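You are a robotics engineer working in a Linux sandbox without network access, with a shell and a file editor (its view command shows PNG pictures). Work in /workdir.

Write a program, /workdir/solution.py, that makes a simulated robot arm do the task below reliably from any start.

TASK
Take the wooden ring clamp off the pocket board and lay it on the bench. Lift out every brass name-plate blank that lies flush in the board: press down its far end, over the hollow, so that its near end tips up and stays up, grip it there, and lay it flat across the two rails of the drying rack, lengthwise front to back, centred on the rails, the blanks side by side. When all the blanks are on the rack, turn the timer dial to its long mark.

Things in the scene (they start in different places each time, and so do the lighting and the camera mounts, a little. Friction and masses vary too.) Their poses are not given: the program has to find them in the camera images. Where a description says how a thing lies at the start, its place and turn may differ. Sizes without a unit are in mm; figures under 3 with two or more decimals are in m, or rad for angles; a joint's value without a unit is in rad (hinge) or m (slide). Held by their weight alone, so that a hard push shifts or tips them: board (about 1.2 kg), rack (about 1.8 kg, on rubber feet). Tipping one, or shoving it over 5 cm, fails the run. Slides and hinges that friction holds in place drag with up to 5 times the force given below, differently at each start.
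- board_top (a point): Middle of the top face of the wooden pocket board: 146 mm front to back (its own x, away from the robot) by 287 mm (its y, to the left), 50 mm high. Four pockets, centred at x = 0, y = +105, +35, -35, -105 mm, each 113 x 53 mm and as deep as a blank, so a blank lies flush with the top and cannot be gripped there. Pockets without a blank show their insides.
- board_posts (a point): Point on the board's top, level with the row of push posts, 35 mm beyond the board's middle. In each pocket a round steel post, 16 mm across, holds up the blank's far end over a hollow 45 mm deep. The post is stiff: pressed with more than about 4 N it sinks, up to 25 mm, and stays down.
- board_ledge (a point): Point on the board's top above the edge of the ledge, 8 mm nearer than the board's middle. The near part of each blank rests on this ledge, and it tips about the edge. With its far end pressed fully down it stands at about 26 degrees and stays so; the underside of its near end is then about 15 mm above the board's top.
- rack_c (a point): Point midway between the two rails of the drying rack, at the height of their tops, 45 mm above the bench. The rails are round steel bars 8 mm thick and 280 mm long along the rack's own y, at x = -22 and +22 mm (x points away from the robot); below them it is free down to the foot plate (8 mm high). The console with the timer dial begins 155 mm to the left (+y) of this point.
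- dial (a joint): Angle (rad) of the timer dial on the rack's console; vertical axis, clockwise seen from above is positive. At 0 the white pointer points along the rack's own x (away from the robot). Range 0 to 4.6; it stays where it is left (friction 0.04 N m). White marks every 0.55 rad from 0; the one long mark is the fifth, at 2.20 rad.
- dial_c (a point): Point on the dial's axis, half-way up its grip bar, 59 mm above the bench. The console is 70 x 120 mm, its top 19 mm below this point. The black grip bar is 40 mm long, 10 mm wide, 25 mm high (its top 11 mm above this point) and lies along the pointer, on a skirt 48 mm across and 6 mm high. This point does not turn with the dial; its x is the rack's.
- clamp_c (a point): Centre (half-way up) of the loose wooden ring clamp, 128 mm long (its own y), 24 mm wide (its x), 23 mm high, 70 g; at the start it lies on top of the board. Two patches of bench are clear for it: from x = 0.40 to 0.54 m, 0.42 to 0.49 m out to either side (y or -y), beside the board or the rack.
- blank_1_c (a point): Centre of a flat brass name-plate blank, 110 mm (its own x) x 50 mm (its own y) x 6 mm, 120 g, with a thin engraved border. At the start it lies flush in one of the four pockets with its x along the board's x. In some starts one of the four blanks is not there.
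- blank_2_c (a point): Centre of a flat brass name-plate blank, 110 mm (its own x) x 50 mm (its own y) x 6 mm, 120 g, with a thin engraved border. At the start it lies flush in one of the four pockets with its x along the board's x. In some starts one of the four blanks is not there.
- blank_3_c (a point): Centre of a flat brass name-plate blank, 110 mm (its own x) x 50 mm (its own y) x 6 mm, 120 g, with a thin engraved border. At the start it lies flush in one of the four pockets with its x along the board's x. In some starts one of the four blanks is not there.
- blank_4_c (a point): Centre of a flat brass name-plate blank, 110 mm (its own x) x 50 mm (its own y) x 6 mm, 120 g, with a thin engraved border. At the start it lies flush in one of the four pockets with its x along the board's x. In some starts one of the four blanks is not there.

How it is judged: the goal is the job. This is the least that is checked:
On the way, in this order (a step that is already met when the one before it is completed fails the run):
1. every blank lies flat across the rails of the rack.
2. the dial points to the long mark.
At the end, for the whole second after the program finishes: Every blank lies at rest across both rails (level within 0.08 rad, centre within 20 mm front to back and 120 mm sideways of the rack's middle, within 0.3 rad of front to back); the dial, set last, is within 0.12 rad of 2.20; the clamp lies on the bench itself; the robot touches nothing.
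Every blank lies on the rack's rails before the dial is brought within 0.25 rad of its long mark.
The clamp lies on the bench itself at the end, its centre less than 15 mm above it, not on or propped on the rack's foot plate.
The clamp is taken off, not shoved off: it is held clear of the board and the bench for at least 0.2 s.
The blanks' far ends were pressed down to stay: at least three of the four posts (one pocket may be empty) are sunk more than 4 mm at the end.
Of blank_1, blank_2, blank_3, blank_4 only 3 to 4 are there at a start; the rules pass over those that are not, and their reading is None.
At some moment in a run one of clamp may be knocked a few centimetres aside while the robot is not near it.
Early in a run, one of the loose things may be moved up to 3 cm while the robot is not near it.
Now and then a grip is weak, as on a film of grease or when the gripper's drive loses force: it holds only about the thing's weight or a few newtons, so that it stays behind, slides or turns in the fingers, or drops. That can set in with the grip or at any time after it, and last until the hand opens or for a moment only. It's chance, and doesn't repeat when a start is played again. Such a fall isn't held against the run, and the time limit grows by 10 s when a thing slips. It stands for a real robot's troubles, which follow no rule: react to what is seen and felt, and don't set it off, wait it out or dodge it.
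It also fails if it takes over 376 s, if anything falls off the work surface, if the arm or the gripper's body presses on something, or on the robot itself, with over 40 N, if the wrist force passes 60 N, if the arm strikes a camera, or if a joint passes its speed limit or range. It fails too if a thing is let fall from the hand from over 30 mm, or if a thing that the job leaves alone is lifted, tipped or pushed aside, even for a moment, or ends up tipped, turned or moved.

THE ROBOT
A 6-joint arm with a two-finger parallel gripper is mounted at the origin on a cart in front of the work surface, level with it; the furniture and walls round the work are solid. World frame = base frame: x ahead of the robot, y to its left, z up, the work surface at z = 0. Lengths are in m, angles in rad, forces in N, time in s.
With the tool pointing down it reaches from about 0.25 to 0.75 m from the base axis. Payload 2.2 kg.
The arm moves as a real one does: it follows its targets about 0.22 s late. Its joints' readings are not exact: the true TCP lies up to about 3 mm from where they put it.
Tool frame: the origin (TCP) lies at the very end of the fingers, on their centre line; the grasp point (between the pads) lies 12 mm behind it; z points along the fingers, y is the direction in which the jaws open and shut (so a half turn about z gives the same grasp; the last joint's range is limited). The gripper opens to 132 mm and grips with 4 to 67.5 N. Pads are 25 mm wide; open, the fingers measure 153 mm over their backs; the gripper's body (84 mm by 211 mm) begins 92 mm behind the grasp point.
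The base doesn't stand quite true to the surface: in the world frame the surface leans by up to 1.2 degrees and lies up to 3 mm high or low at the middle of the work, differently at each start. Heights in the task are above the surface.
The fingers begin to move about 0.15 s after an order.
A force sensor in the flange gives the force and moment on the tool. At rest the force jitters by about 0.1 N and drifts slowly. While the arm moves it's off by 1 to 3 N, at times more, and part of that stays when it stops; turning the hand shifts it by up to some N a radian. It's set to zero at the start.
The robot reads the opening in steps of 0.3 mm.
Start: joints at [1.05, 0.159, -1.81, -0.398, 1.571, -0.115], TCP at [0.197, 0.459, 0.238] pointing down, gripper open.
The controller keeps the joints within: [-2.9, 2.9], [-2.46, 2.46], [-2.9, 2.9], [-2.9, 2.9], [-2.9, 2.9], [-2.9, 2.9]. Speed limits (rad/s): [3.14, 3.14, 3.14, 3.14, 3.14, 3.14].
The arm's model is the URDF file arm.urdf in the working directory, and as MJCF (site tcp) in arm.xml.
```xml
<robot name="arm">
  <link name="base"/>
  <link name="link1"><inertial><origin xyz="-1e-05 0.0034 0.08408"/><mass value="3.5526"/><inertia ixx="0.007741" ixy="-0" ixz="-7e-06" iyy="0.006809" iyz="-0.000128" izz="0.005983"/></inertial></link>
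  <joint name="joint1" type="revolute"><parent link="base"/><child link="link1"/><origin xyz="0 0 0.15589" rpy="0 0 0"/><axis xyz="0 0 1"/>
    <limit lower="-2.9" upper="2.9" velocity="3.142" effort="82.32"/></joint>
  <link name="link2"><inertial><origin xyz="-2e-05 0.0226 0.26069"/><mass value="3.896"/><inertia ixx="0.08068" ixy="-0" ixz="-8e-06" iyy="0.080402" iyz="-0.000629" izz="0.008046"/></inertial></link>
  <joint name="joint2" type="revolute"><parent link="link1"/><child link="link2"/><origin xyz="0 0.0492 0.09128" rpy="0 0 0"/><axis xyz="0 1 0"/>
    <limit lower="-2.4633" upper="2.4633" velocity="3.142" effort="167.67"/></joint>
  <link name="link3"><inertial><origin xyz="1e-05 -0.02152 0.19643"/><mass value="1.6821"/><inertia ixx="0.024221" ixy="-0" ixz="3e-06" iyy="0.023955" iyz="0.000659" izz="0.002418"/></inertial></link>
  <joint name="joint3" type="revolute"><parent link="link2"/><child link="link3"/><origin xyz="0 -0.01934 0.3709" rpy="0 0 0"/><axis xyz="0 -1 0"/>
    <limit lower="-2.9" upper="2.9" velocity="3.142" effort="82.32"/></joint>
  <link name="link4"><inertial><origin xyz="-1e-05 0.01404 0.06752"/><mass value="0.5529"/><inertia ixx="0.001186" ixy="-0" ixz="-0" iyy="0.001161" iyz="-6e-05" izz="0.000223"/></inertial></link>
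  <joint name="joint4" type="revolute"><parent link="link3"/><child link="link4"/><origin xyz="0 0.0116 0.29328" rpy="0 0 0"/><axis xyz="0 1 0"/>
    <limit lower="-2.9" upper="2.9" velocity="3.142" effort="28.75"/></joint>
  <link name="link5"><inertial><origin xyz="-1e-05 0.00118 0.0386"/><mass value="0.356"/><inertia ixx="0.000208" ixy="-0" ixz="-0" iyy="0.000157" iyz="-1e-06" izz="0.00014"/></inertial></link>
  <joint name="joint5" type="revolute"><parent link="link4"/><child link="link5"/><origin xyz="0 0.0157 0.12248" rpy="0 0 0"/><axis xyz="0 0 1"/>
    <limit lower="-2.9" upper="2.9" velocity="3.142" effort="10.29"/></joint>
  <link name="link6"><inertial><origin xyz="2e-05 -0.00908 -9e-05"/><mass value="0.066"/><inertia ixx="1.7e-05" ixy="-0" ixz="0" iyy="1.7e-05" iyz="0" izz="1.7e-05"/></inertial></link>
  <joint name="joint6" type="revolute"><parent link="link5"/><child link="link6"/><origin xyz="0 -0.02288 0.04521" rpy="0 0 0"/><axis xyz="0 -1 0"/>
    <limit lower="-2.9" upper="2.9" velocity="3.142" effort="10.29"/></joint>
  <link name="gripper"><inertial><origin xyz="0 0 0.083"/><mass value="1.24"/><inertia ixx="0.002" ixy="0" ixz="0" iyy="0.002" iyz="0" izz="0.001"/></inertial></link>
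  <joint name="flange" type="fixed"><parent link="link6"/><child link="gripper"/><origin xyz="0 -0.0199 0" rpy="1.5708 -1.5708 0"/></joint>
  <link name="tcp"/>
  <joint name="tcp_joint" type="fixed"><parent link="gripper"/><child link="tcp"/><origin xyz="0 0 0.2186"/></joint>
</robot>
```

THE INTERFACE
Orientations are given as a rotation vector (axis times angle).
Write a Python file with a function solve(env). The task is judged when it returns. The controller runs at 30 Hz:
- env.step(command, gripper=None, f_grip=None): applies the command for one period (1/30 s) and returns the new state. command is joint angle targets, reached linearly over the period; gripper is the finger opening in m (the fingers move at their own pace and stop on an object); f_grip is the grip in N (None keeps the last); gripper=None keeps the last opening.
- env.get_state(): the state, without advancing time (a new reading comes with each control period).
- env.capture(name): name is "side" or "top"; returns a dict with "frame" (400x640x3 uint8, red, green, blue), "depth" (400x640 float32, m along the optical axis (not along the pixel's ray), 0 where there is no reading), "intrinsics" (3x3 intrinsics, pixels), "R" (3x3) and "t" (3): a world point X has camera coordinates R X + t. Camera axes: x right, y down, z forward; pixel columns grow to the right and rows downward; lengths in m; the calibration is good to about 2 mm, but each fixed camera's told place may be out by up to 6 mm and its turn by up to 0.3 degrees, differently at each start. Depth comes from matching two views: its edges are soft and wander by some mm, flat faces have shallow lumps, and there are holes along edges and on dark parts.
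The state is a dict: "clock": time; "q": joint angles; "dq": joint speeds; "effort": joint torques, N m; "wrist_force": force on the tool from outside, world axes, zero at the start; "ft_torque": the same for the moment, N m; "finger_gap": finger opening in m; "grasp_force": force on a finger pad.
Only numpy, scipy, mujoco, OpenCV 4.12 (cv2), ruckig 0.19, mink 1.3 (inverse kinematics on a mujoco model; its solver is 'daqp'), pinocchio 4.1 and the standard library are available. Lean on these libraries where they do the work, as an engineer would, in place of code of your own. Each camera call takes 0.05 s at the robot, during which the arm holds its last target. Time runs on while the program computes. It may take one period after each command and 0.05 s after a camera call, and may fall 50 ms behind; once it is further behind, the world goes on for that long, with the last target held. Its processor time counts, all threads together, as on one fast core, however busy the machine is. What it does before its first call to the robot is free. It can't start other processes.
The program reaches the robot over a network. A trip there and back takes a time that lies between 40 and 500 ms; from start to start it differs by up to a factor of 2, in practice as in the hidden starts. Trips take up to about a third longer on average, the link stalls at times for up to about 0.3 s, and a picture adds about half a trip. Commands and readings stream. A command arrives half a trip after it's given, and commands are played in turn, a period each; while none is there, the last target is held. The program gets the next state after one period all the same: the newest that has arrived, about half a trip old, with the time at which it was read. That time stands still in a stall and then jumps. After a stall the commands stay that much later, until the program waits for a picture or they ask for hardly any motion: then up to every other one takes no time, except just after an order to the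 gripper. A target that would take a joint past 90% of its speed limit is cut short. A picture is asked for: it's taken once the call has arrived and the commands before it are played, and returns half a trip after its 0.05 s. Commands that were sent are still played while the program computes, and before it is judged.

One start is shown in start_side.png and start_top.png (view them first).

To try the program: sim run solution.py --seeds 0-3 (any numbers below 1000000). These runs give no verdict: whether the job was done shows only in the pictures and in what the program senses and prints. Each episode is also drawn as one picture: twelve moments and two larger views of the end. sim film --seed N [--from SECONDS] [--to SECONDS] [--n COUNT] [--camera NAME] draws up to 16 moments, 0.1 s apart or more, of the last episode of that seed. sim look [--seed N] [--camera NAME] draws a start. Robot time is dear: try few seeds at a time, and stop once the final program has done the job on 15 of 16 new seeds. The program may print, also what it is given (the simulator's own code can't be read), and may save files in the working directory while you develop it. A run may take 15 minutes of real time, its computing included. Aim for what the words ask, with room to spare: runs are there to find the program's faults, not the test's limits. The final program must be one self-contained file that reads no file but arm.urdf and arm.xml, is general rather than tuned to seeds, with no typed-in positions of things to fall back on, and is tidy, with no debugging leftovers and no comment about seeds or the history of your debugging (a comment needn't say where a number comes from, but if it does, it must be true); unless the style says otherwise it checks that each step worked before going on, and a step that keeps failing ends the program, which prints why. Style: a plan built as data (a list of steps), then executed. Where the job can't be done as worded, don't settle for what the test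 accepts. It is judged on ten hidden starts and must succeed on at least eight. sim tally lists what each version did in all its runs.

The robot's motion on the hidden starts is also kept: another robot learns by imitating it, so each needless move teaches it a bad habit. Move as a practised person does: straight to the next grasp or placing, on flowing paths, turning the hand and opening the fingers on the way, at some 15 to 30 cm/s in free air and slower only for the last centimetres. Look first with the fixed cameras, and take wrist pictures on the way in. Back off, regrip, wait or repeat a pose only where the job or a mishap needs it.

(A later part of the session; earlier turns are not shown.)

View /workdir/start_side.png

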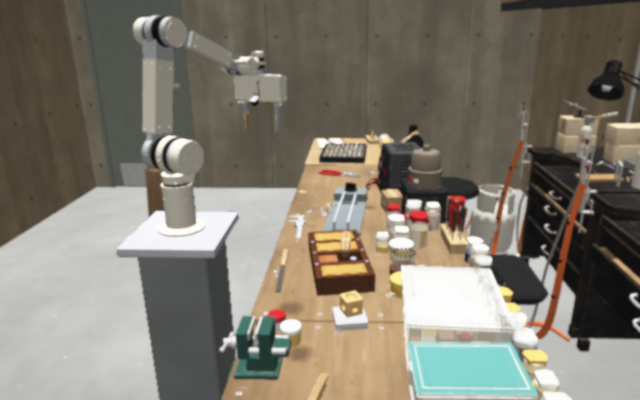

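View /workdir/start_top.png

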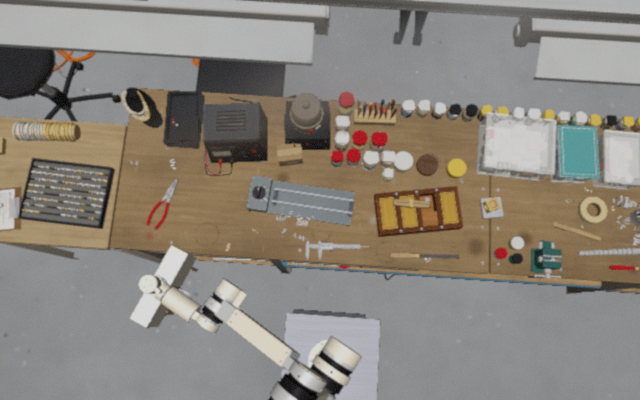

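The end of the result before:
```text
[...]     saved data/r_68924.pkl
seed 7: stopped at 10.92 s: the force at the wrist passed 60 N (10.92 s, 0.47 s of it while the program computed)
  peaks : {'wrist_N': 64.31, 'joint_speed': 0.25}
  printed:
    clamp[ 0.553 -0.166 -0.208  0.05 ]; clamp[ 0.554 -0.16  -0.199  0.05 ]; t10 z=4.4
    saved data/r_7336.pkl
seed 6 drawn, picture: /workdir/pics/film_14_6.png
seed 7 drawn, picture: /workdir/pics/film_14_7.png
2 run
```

```bash
cd /workdir; mkdir -p keep; cp data/r_43796.pkl data/r_a1.pkl; cp data/r_68924.pkl data/r_a6.pkl; python - <<'E'
from dev.lg import *
log,pics,marks=load(7336);show(log,len(log)-80,len(log),3)
log,pics,marks=load(68924);print(marks[:8]);k=marks[2][1];show(log,k-30,k+10,4);k=marks[6][1];show(log,k-45,k+40,3)
P1=load(43796)[1];sheet(P1[11:20]+pics[4:10])
E
```

View /workdir/pics/a.png

```text
185 7.92 [ 494.2 -366.8  112.7] [ 519.8 -278.9  116.1] [ 0.4 -1.  -0.2] [-0.06  0.01  0.01] 24.4 30
188 8.02 [ 488.4 -387.1  112.2] [ 514.2 -299.1  115.7] [ 0.2 -1.8  0.5] [-0.07  0.   -0.01] 24.4 30
191 8.11 [ 482.7 -407.3  111.8] [ 509.2 -317.7  115.3] [ 0.3 -1.8 -0.9] [-0.08  0.01 -0.01] 24.4 30
194 8.22 [ 477.  -427.4  109.5] [ 503.3 -339.7  114.9] [ 0.9 -2.  -0.3] [-0.09 -0.   -0.01] 24.4 30
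197 8.3 [ 472.  -445.4   97.9] [ 498.7 -356.6  114.6] [ 0.3 -2.8 -0.1] [-0.09  0.01 -0.02] 28.6 0
200 8.4 [ 469.4 -455.    74.7] [ 493.3 -376.9  114.4] [-0.2 -2.7 -0.4] [-0.1   0.01 -0.02] 33.8 0
203 8.5 [ 469.3 -456.    49.6] [ 487.9 -397.3  113.8] [-0.1 -2.9  0.3] [-0.11  0.02 -0.03] 34.5 0
206 8.62 [ 469.6 -455.6   29.6] [ 482.2 -420.5  109.1] [-0.3 -3.8  2.5] [-0.18  0.01 -0.04] 34.5 0
209 8.72 [ 469.7 -455.4   15.7] [ 477.  -435.5   95.5] [-0.2 -5.2  0.2] [-0.21  0.04 -0.04] 34.5 0
212 8.82 [ 469.8 -455.2    7.7] [ 474.5 -444.7   75.4] [-1.  -4.4  0.1] [-0.17  0.06 -0.03] 34.5 0
215 8.92 [ 469.9 -455.2    5. ] [ 475.1 -450.3   55.9] [-0.1 -5.4  0.1] [-0.18  0.   -0.04] 34.5 0
218 9.02 [ 469.9 -455.2    4.1] [ 475.1 -451.7   37.6] [-0.4 -3.9 -0.2] [-0.15  0.02 -0.04] 34.5 0
221 9.12 [ 469.9 -455.1    3.1] [ 474.8 -451.7   23.4] [-0.  -4.4 -1. ] [-0.13  0.01 -0.04] 34.5 0
224 9.22 [ 469.9 -455.1    2.1] [ 473.7 -452.4   14.1] [-0.1 -4.6 -0.9] [-0.14  0.01 -0.04] 34.5 0
227 9.32 [ 469.9 -455.1    1.1] [ 472.3 -453.5    8.9] [-0.6 -4.5 -0.4] [-0.15  0.03 -0.04] 34.5 0
230 9.42 [ 469.9 -455.1    0.1] [ 471.4 -454.4    6.2] [-0.8 -4.3 -0.2] [-0.15  0.03 -0.04] 34.5 0
233 9.52 [ 470.  -455.1   -0.9] [ 470.7 -454.9    4.4] [-0.7 -4.4  0.3] [-0.14  0.03 -0.04] 34.5 0
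236 9.61 [ 470.  -455.    -1.9] [ 470.4 -455.1    3. ] [-0.6 -3.7  0.5] [-0.13  0.02 -0.04] 34.5 0
239 9.72 [ 470.  -455.    -2.9] [ 470.2 -455.1    1.4] [-0.7 -4.4  0.3] [-0.14  0.02 -0.04] 34.5 0
242 9.82 [ 470.  -455.    -3.9] [ 470.1 -455.1    0.3] [-0.7 -4.6  0.4] [-0.14  0.02 -0.04] 34.5 0
245 9.92 [ 470.  -455.    -4.9] [ 470.1 -455.    -0.8] [-0.3 -4.4  0.4] [-0.14  0.02 -0.04] 34.5 0
248 10.02 [ 470.  -455.    -5.9] [ 470.1 -455.    -1.8] [-0.4 -4.   0.4] [-0.15  0.01 -0.04] 34.5 0
251 10.12 [ 470.  -455.    -6.9] [ 470.  -455.1   -2.9] [-0.5 -4.3  0.2] [-0.14  0.03 -0.04] 34.5 0
254 10.2 [ 470.  -454.9   -7.9] [ 469.9 -455.1   -3.7] [-0.7 -4.4 -0.1] [-0.15  0.02 -0.04] 34.5 0
257 10.32 [ 470.1 -454.9   -8.9] [ 469.9 -455.1   -4.9] [-0.6 -4.2 -0.2] [-0.14  0.02 -0.04] 34.5 0
260 10.42 [ 470.  -455.    -4.9] [ 470.  -455.2   -5.2] [-6.8  3.9 12.8] [ 1.55  1.51 -0.12] 34.5 6
263 10.53 [ 470.  -455.    -4.9] [ 470.  -455.2   -5.2] [-12.2  10.1  22.6] [ 2.94  2.79 -0.2 ] 34.1 11
[('find_clamp', 0, 'clamp[0.552 0.133 0.078 0.05 ]'), ('find_clamp', 52, 'clamp[0.552 0.134 0.065 0.05 ]'), ('feel_down', 249, 't10 z=3.7'), ('feel_down', 371, 't15 z=53.6'), ('press_home', 404, 'depth=10.6'), ('measure_droop', 532, 'droop=-2'), ('feel_down', 592, 't23 z=46.1'), ('stand_back', 640, 't26 back dial=0.36 rack[ 0.5301 -0.2269 -0.0393] board[-0.0007  0.0002 -0.0125]')]
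219 9.37 [470.1 455.   10.4] [470.6 455.1  16.7] [ 4.2 -6.4  0.1] [-0.22 -0.13  0.26] 34.1 0
223 9.53 [470.1 455.    9. ] [470.3 455.   14.2] [ 3.8 -6.4  0.7] [-0.21 -0.13  0.25] 34.1 0
227 9.66 [470.1 455.    7.7] [470.2 455.   12.7] [ 4.2 -6.1  0. ] [-0.21 -0.14  0.26] 34.1 0
231 9.79 [470.  455.    6.4] [470.2 455.   11.3] [ 3.9 -6.3  0.3] [-0.2  -0.13  0.25] 34.1 0
235 9.93 [470. 455.   5.] [470.1 455.    9.8] [ 3.6 -5.7  0.2] [-0.19 -0.12  0.23] 34.1 0
239 10.06 [470.  455.    3.7] [470.1 455.    8.5] [ 3.6 -5.7  0.1] [-0.19 -0.12  0.22] 34.1 0
243 10.19 [470.  455.    2.4] [470.  455.    7.3] [ 3.7 -5.8  0.6] [-0.2  -0.13  0.23] 34.1 0
247 10.32 [470.  455.    1.7] [470.1 455.    6.3] [ -0.9 -10.    9.3] [-1.26  1.05  0.23] 34.1 5
251 10.47 [470.  455.    6.4] [470.1 455.    6.2] [ -9.5 -18.3  22.3] [-3.22  3.11  0.25] 34.1 11
255 11.03 [470.  455.    6.7] [469.8 456.9   6.4] [ 4.3 -1.2  5.4] [ 0.76 -0.29  0.24] 41.3 2
547 21.73 [ 487.6 -293.4  107.4] [ 488.8 -294.1  171.6] [ 4.  -5.9  1.9] [-0.28  0.35  0.2 ] 49.4 50
550 21.82 [ 487.5 -293.3   85.5] [ 490.4 -295.6  169.2] [ 5.  -5.8  2.2] [-0.3   0.28  0.19] 49.4 50
553 21.92 [ 487.3 -293.2   68.9] [ 490.6 -296.5  160.9] [ 4.3 -5.3  2.6] [-0.29  0.31  0.19] 49.4 50
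556 22.03 [ 487.3 -293.2   58.2] [ 489.3 -297.   142.5] [ 4.  -6.   1.6] [-0.27  0.35  0.2 ] 49.4 50
559 22.12 [ 487.2 -293.2   53.4] [ 488.8 -298.1  125.2] [ 3.5 -7.1  1.2] [-0.3   0.33  0.2 ] 49.4 50
562 22.22 [ 487.2 -293.2   52.4] [ 488.1 -298.9  106.2] [ 4.3 -6.2  1. ] [-0.3   0.33  0.21] 49.4 50
565 22.33 [ 487.2 -293.1   51.4] [ 487.2 -299.1   83.8] [ 2.8 -5.9  0.3] [-0.27  0.34  0.2 ] 49.4 50
568 22.43 [ 487.2 -293.1   50.4] [ 486.8 -298.6   69.3] [ 4.4 -6.2  0.1] [-0.29  0.32  0.22] 49.4 50
571 22.51 [ 487.2 -293.1   49.4] [ 486.5 -298.3   61.9] [ 4.  -6.5  0.3] [-0.3   0.33  0.19] 49.4 50
574 22.62 [ 487.2 -293.1   48.4] [ 486.5 -296.7   55.8] [ 4.  -6.   0.1] [-0.27  0.32  0.21] 49.4 50
577 22.73 [ 487.2 -293.1   47.4] [ 487.  -295.3   53.7] [ 4.1 -5.7  0.5] [-0.27  0.3   0.21] 49.4 50
580 22.82 [ 487.2 -293.1   46.4] [ 487.3 -294.4   52.3] [ 4.3 -6.1  0.7] [-0.28  0.31  0.2 ] 49.4 50
583 22.91 [ 487.2 -293.1   45.4] [ 487.4 -293.8   51.1] [ 4.3 -6.1  1. ] [-0.29  0.31  0.21] 49.4 50
586 23.03 [ 487.1 -293.1   44.4] [ 487.4 -293.3   49.6] [ 4.1 -6.6  1.2] [-0.3   0.31  0.22] 49.4 50
589 23.12 [ 487.1 -293.1   43.4] [ 487.4 -293.2   48.5] [ 4.3 -6.2  0.6] [-0.28  0.3   0.21] 49.4 50
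592 23.23 [ 487.2 -293.1   48.5] [ 487.8 -293.5   48.1] [ 3.7 -6.   5.6] [-0.26  0.13  0.24] 49.4 50
595 23.32 [ 487.2 -293.1   48.5] [ 488.2 -293.9   47.9] [ 2.8 -5.6  9.3] [-0.2  -0.    0.27] 49.4 50
598 23.88 [ 487.2 -293.1   48.7] [ 487.  -292.8   44.9] [ 4.5 -5.9  1.7] [-0.27  0.16  0.22] 56.5 0
601 23.98 [ 487.2 -293.1   52.3] [ 486.9 -292.7   45.6] [ 4.7 -6.3  1.5] [-0.29  0.17  0.22] 57.2 0
604 24.06 [ 487.3 -293.1   61.7] [ 487.  -292.9   46.7] [ 4.9 -6.4  1.8] [-0.29  0.16  0.22] 57.5 0
607 24.18 [ 487.4 -293.1   77.1] [ 487.2 -293.    47.7] [ 4.4 -6.3  2. ] [-0.29  0.17  0.22] 57.5 0
610 24.26 [ 486.8 -293.1   98.4] [ 487.1 -293.    48.2] [ 4.5 -6.4  1.6] [-0.29  0.18  0.22] 57.5 0
613 24.37 [ 474.5 -293.1  120.4] [ 486.8 -292.7   49.8] [ 4.7 -6.3  1.4] [-0.29  0.18  0.22] 57.5 0
616 24.48 [ 451.6 -293.1  132.2] [ 486.1 -292.    55.1] [ 4.  -6.6  0.8] [-0.3   0.18  0.21] 57.5 0
619 24.57 [ 426.2 -293.1  136.5] [ 484.7 -290.8   64.1] [ 4.3 -6.2  1.1] [-0.27  0.2   0.22] 57.5 0
622 24.67 [ 400.7 -293.1  139.3] [ 484.  -290.6   77.9] [ 4.2 -5.3  0.5] [-0.28  0.16  0.21] 57.5 0
625 24.77 [ 376.7 -293.1  141.8] [ 480.3 -289.5   97.3] [ 4.2 -6.7  1.7] [-0.29  0.07  0.21] 57.5 0
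628 24.84 [ 357.8 -293.1  143.8] [ 472.7 -288.9  111.7] [ 5.1 -5.1  1.3] [-0.23  0.07  0.24] 57.5 0
631 24.96 [ 344.6 -293.1  145.3] [ 453.4 -291.   129.2] [ 6.  -6.4  2.3] [-0.27  0.01  0.23] 57.5 0
```

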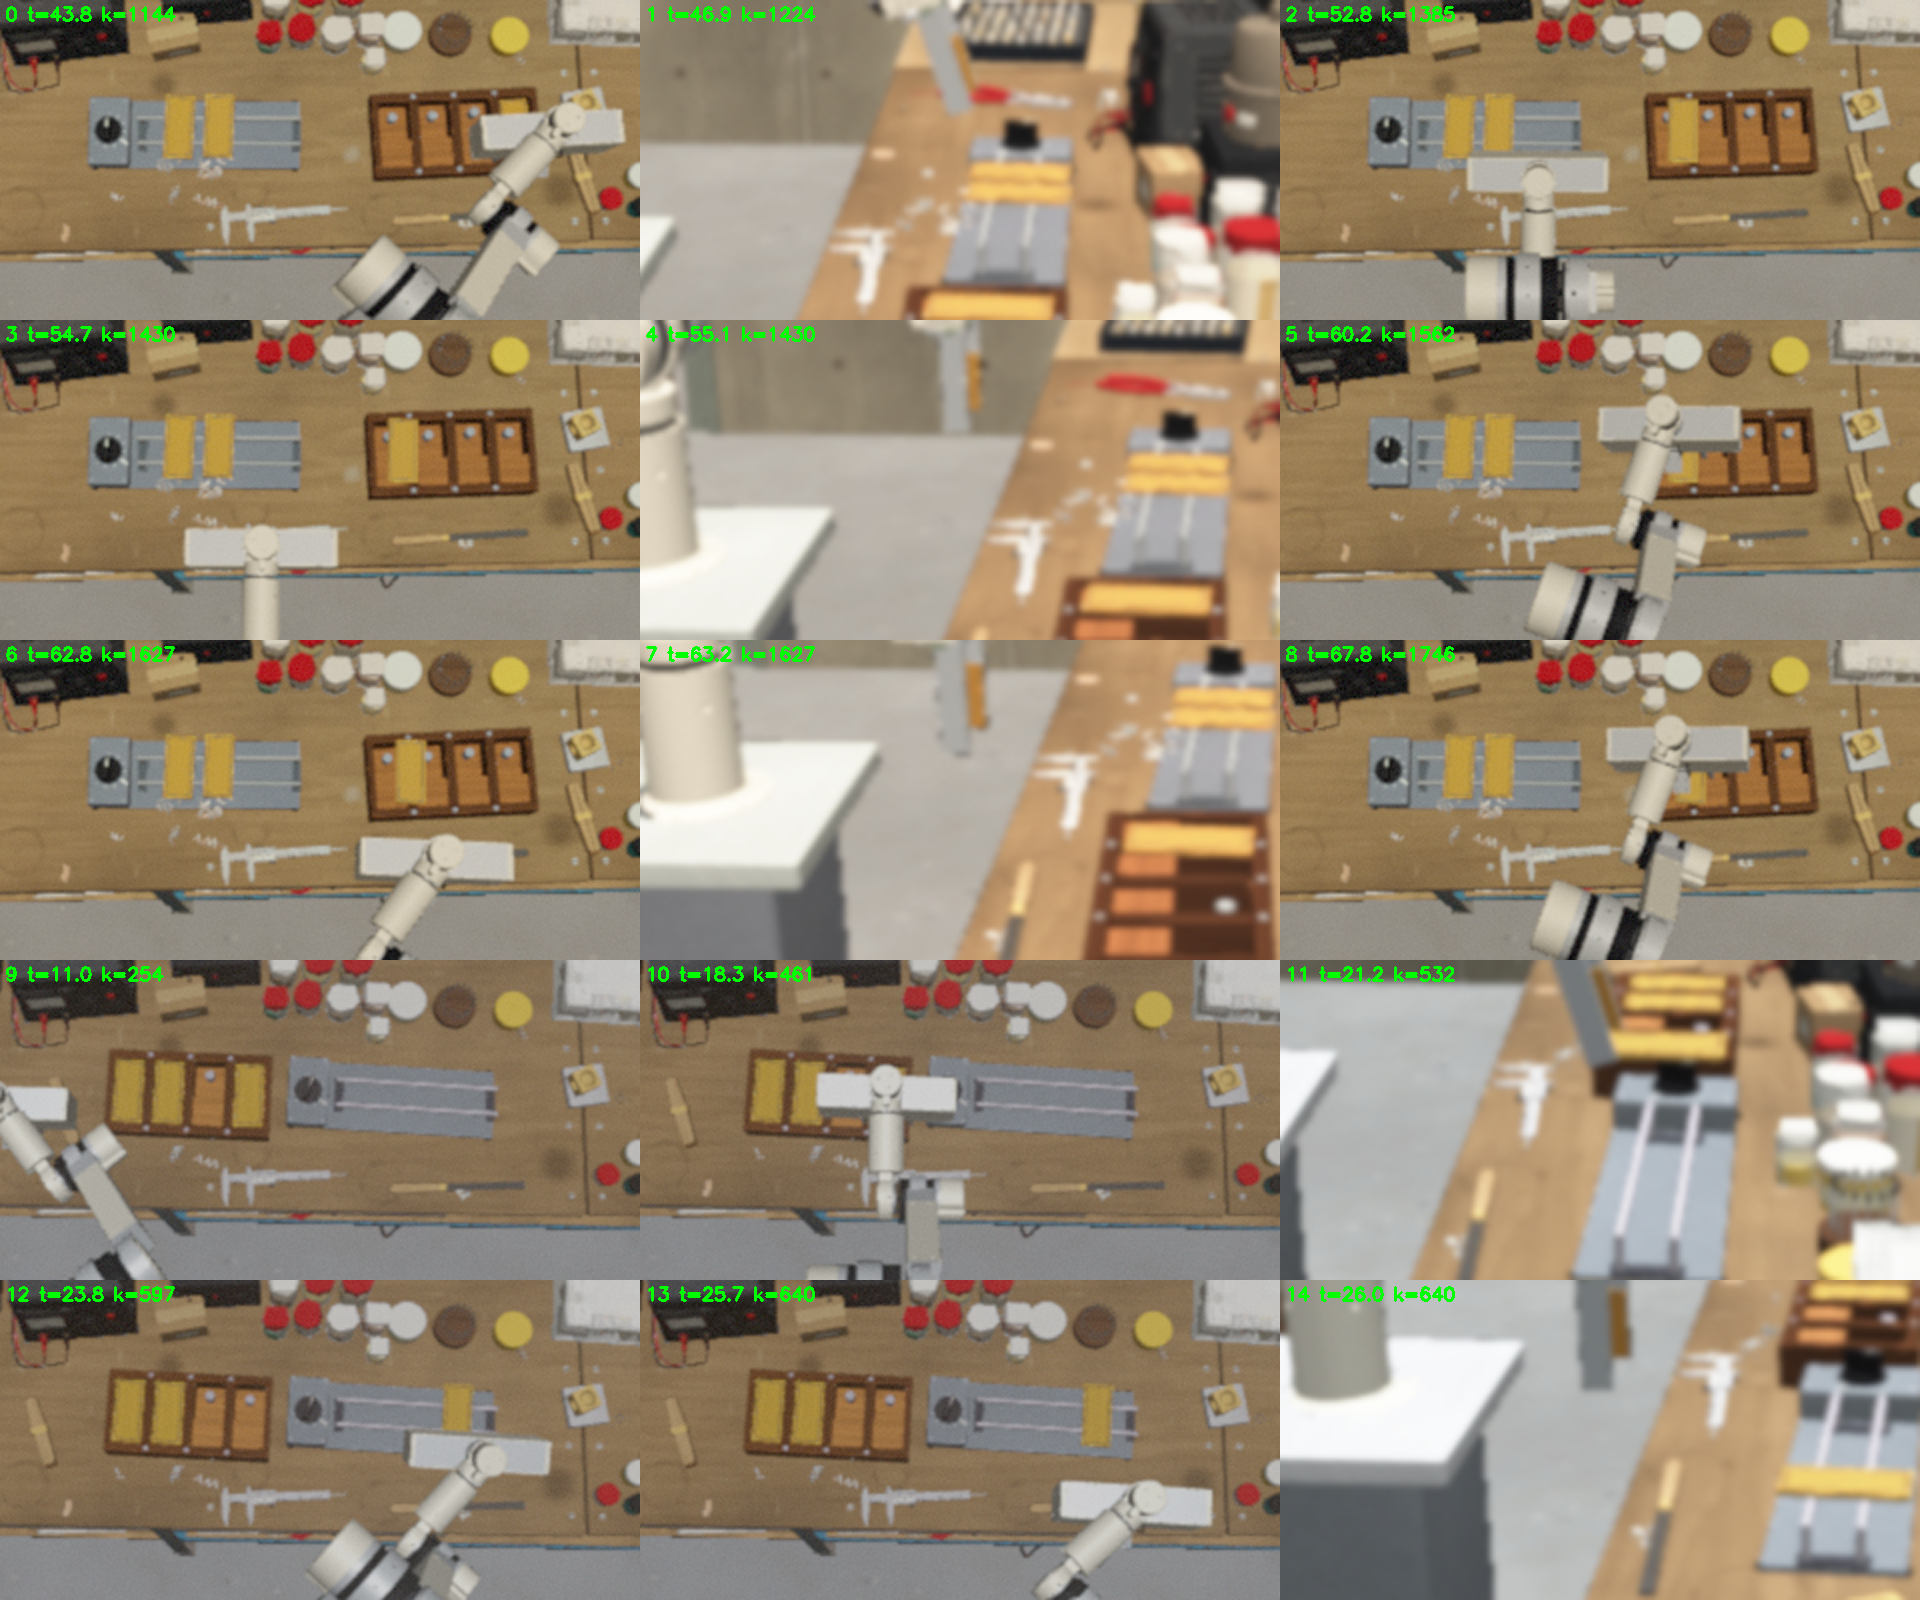

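```bash
cd /workdir; cat > dev/grab.py <<'E'
import pickle
def solve(env):
    p=[(n,env.capture(n),env.get_state(),0) for n in ('top','side')]
    n='data/r_s%d.pkl'%(p[0][1]['t'][0]*1e7%100000);pickle.dump(([],p,[]),open('/workdir/'+n,'wb'));print(n)
E
sim run dev/grab.py --seeds 8-31 | grep -o 'r_s[0-9]*' | cut -c3- | tr '\n' ' ' > dev/starts; cat dev/starts
python - <<'E'
from dev.ed import *
between("class View:","    @cached_property\n    def rgb",'''Palette = namedtuple("Palette", "bench brass")  # as one camera sees them in the present light


def goldenness(rgb):
    return np.log(rgb + 10) @ np.float32([-1, 2, -1])


def coolness(rgb):
    return np.log(rgb + 10) @ np.float32([-1, 0, 1])


class View:
    """One picture, with the camera's corrected pose in the bench frame."""

    def __init__(self, shot, bench, correction=np.zeros(6), palette=None):
        turn = Rotation.from_rotvec(correction[:3]).as_matrix()
        R, t = turn @ shot["R"], turn @ shot["t"] + correction[3:]
        self.shot, self.palette = shot, palette
        self.R, self.t = R @ bench.R, R @ bench.t + t

    def learn_palette(self, board):
        """Take the bench's colour from the work area, and the brass's from the board's top."""
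        low = np.abs(REACH.draw(self, self.height, 0.0)) < 0.02
        on_board = self.patch(self.rgb, board, BOARD_SIZE, BOARD_TOP).reshape(-1, 3)
        golden = goldenness(on_board) > np.percentile(goldenness(on_board), 75)
        self.palette = Palette(np.median(REACH.draw(self, self.rgb, 0.0)[low], axis=0),
                               np.median(on_board[golden], axis=0))

''')
rep("        return np.clip((self.yellow / (self.rgb[..., 0] + 20) - 0.28) / 0.10, 0, 1)","""        bench, brass = map(goldenness, self.palette)
        return np.clip(((goldenness(self.rgb) - bench) / (brass - bench) - 0.3) / 0.35, 0, 1)""")
rep("np.clip((self.blue / (self.rgb[..., 0] + 20) - 0.6) / 0.25, 0, 1)","np.clip((coolness(self.rgb) - coolness(self.palette.bench) - 0.15) / 0.2, 0, 1)")
rep("1.4 * rgb[..., 2]","1.25 * rgb[..., 2]")
rep("    return track_board(view, rough,","    view.learn_palette(rough)\n    return track_board(view, rough,")
rep("def aim_side_camera(shot, bench, board, pockets)","def aim_side_camera(view, board, pockets)")
rep("    view = View(shot, bench)\n","");rep('shifts[overlap.argmax()] / shot[','shifts[overlap.argmax()] / view.shot[')
rep('''        self.side_aim = aim_side_camera(self.first_shots[1], self.bench, self.board, self.flush)
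''','''        self.side_aim = aim_side_camera(View(side_shot, self.bench), self.board, self.flush)
        self.first_side = View(side_shot, self.bench, self.side_aim)
        self.first_side.learn_palette(self.board)
''')
rep("self.first_shots = env","top_shot, side_shot = env");rep("level(self.first_shots)","level((top_shot, side_shot))")
rep("add(self.first_shots[0]","add(top_shot");rep("View(self.first_shots[0]","View(top_shot")
rep("View(self.first_shots[1], self.bench, self.side_aim)","self.first_side")
rep("View(shot, self.bench, self.hand_eye.correction)","View(shot, self.bench, self.hand_eye.correction, self.first_view.palette)")
rep('View(self.capture("side"), self.bench, self.side_aim)','View(self.capture("side"), self.bench, self.side_aim, self.first_side.palette)')
E
cat > dev/t2.py <<'E'
import sys;sys.path.insert(0,'.')
from dev.rp import *
sc=[];f=Grid.search
def g(*a):r=f(*a);sc.append(round(float(r[1]),2));return r
Grid.search=g;out=[]
for n in open('dev/starts').read().split()+['a6','7336','a1','24197']:
    sc.clear();e,J=job(n);v=J.first_view;cl,z=find_clamp(v,J.board,v);bd,rk,d=J.board,J.rack,J.dial
    print(n,sc,*[np.array(x).astype(int) for x in v.palette+J.first_side.palette],np.diff(goldenness(np.array(v.palette+J.first_side.palette)))[::2].round(2),bd.round(2),rk.round(2),len(J.flush),round(d,2),len(J.hand_eye.sightings[0][0]),J.clamp_spot(cl)[1].round(3))
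    im=cv2.resize(v.shot['frame'][...,::-1],None,fx=3,fy=3,interpolation=cv2.INTER_CUBIC)
    pts=[placed(bd,outline(BLANK_SIZE,.05,(0,y))[:,0]) for y in J.flush]+[placed(cl,outline(CLAMP_SIZE,.07)[:,0]),placed(rk,outline((.044,.28),.043)[:,0]),placed(rk,np.array([[r*np.cos(d),DIAL_Y-r*np.sin(d),.07] for r in np.arange(.02,.05,.001)])),placed(J.clamp_spot(cl),outline(CLAMP_SIZE[::-1],0)[:,0])]
    for u in v.project(np.concatenate(pts)): cv2.circle(im,tuple((u*3+1).round().astype(int)),0,(0,255,0),-1)
    out.append(im[490:770,480:1480])
cv2.imwrite('pics/a.png',np.vstack([np.hstack(out[k:k+2]) for k in range(0,14,2)]));cv2.imwrite('pics/b.png',np.vstack([np.hstack(out[k:k+2]) for k in range(14,28,2)]))
E
python dev/t2.py
```

View /workdir/pics/b.png

```text
s76112 s1372 s41219 s25575 s5739 s78761 s54791 s46770 s89761 s27331 s15746 s33574 s43300 s64542 s99524 s14510 s40753 s4121 s8486 s73791 s77796 s17245 s5296 s19270 s76112 [0.69, 0.92, 0.63] [142 119  85] [177 147  63] [199 170 122] [227 190 104] [0.44 0.23] [0.5  0.21 0.29] [ 0.5  -0.25 -0.03] 3 0.22 66 0.455
s1372 [0.74, 0.85, 0.66] [137 113  83] [178 147  61] [196 165 125] [242 214 121] [0.5  0.32] [ 0.52 -0.15  0.11] [0.55 0.26 0.1 ] 4 0.63 66 -0.455
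s41219 [0.88, 0.93, 0.36] [157 128  91] [214 180  74] [188 156 117] [242 204 115] [0.51 0.29] [0.52 0.22 0.26] [ 0.53 -0.26  0.08] 4 0.32 66 0.455
s25575 [0.86, 0.91, 0.68] [145 119  84] [190 156  61] [176 147 111] [227 184 104] [0.52 0.25] [ 0.51  0.11 -0.07] [ 0.49 -0.31 -0.09] 4 0.38 66 0.455
s5739 [0.91, 0.88, 0.45] [136 111  79] [192 154  65] [202 166 125] [252 232 139] [0.44 0.33] [ 0.53 -0.2   0.07] [ 0.52  0.25 -0.09] 4 0.72 66 -0.455
s78761 [0.84, 0.89, 0.45] [141 118  87] [188 156  68] [201 165 122] [249 228 129] [0.46 0.35] [ 0.51 -0.12  0.02] [ 0.54  0.21 -0.12] 4 0.56 66 -0.455
s54791 [0.8, 0.9, 0.66] [160 131  92] [213 177  72] [187 151 109] [243 208 113] [0.51 0.32] [ 0.52 -0.27 -0.11] [0.57 0.05 0.05] 3 0.75 66 -0.455
s46770 [0.87, 0.92, 0.51] [141 118  88] [185 151  67] [191 159 119] [237 198 110] [0.43 0.28] [0.52 0.32 0.3 ] [ 0.53 -0.13 -0.04] 3 0.67 66 -0.455
s89761 [0.88, 0.89, 0.55] [148 125  91] [203 172  71] [201 167 126] [251 233 135] [0.52 0.36] [ 0.51 -0.31  0.18] [0.5  0.19 0.08] 3 0.75 66 0.457
s27331 [0.84, 0.92, 0.5] [132 111  79] [182 149  69] [184 144 101] [241 195 105] [0.35 0.28] [0.51 0.21 0.07] [ 0.49 -0.21  0.03] 3 1.0 66 0.455
s15746 [0.92, 0.91, 0.6] [147 120  83] [204 167  62] [212 174 128] [250 226 127] [0.56 0.34] [ 0.55  0.3  -0.03] [ 0.52 -0.3  -0.09] 4 0.84 66 0.481
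s33574 [0.77, 0.87, 0.6] [141 117  87] [187 153  65] [170 140 102] [237 197 104] [0.49 0.31] [ 0.52 -0.3   0.09] [0.54 0.21 0.01] 4 0.11 66 0.475
s43300 [0.79, 0.88, 0.59] [135 112  80] [178 140  58] [165 138 103] [216 167  93] [0.43 0.19] [ 0.5  -0.14  0.  ] [0.54 0.19 0.11] 3 0.38 45 -0.455
s64542 [0.9, 0.9, 0.52] [133 109  79] [178 143  60] [198 163 121] [245 212 118] [0.46 0.31] [ 0.52  0.27 -0.15] [ 0.5  -0.13 -0.09] 4 0.21 66 0.467
s99524 [0.84, 0.87, 0.6] [131 109  79] [186 154  61] [186 159 123] [247 226 131] [0.53 0.34] [ 0.53 -0.24  0.07] [0.53 0.23 0.08] 4 0.4 66 -0.455
s14510 [0.75, 0.9, 0.74] [156 126  86] [201 161  62] [198 162 115] [238 199 107] [0.51 0.28] [0.5  0.17 0.28] [ 0.51 -0.32 -0.07] 3 0.98 66 0.455
s40753 [0.89, 0.92, 0.67] [146 122  89] [180 148  65] [188 158 118] [235 199 109] [0.43 0.3 ] [ 0.5  -0.24  0.11] [ 0.51  0.08 -0.1 ] 4 0.6 66 -0.455
s4121 [0.67, 0.93, 0.36] [130 108  81] [177 146  65] [191 157 118] [245 221 126] [0.46 0.35] [0.55 0.24 0.12] [ 0.52 -0.28  0.07] 4 0.77 66 0.455
s8486 [0.92, 0.9, 0.71] [148 123  89] [187 152  62] [201 169 126] [238 202 111] [0.49 0.3 ] [0.47 0.3  0.24] [ 0.48 -0.24 -0.08] 4 0.45 66 -0.455
s73791 [0.64, 0.85, 0.7] [148 123  89] [193 160  64] [208 171 126] [249 225 124] [0.52 0.36] [ 0.55 -0.19 -0.04] [ 0.55  0.16 -0.07] 3 0.34 66 -0.455
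s77796 [0.84, 0.91, 0.77] [143 117  82] [175 142  55] [202 171 129] [234 200 111] [0.52 0.29] [0.49 0.27 0.39] [ 0.54 -0.18  0.11] 3 0.99 66 0.469
s17245 [0.78, 0.9, 0.64] [147 122  85] [191 158  64] [195 163 120] [238 199 111] [0.48 0.27] [0.53 0.23 0.21] [ 0.53 -0.25 -0.03] 3 0.55 66 0.455
s5296 [0.85, 0.92, 0.51] [139 114  83] [180 150  64] [152 126  93] [197 159  85] [0.48 0.27] [0.54 0.16 0.07] [ 0.51 -0.3  -0.1 ] 3 0.47 66 0.455
s19270 [0.9, 0.88, 0.72] [131 107  79] [174 137  57] [190 157 117] [241 205 114] [0.47 0.29] [ 0.52 -0.15  0.05] [ 0.51  0.22 -0.08] 4 0.73 66 -0.455
a6 [0.88, 0.92, 0.54] [133 111  82] [169 139  61] [190 160 119] [231 196 109] [0.45 0.29] [ 0.52  0.17 -0.02] [ 0.53 -0.23 -0.04] 3 0.35 66 0.455
7336 [0.83, 0.87, 0.52] [138 114  81] [190 159  64] [195 163 123] [248 227 131] [0.52 0.35] [ 0.52 -0.17 -0.2 ] [0.55 0.17 0.08] 4 0.28 66 -0.455
a1 [0.85, 0.88, 0.65] [149 123  82] [190 154  66] [193 156 112] [244 201 110] [0.38 0.26] [ 0.52 -0.3   0.05] [ 0.53  0.11 -0.02] 3 0.14 66 -0.483
24197 [0.88, 0.91, 0.76] [135 113  83] [187 156  64] [190 159 124] [248 227 129] [0.52 0.37] [ 0.53 -0.26  0.05] [ 0.52  0.19 -0.11] 3 0.04 66 -0.455
```

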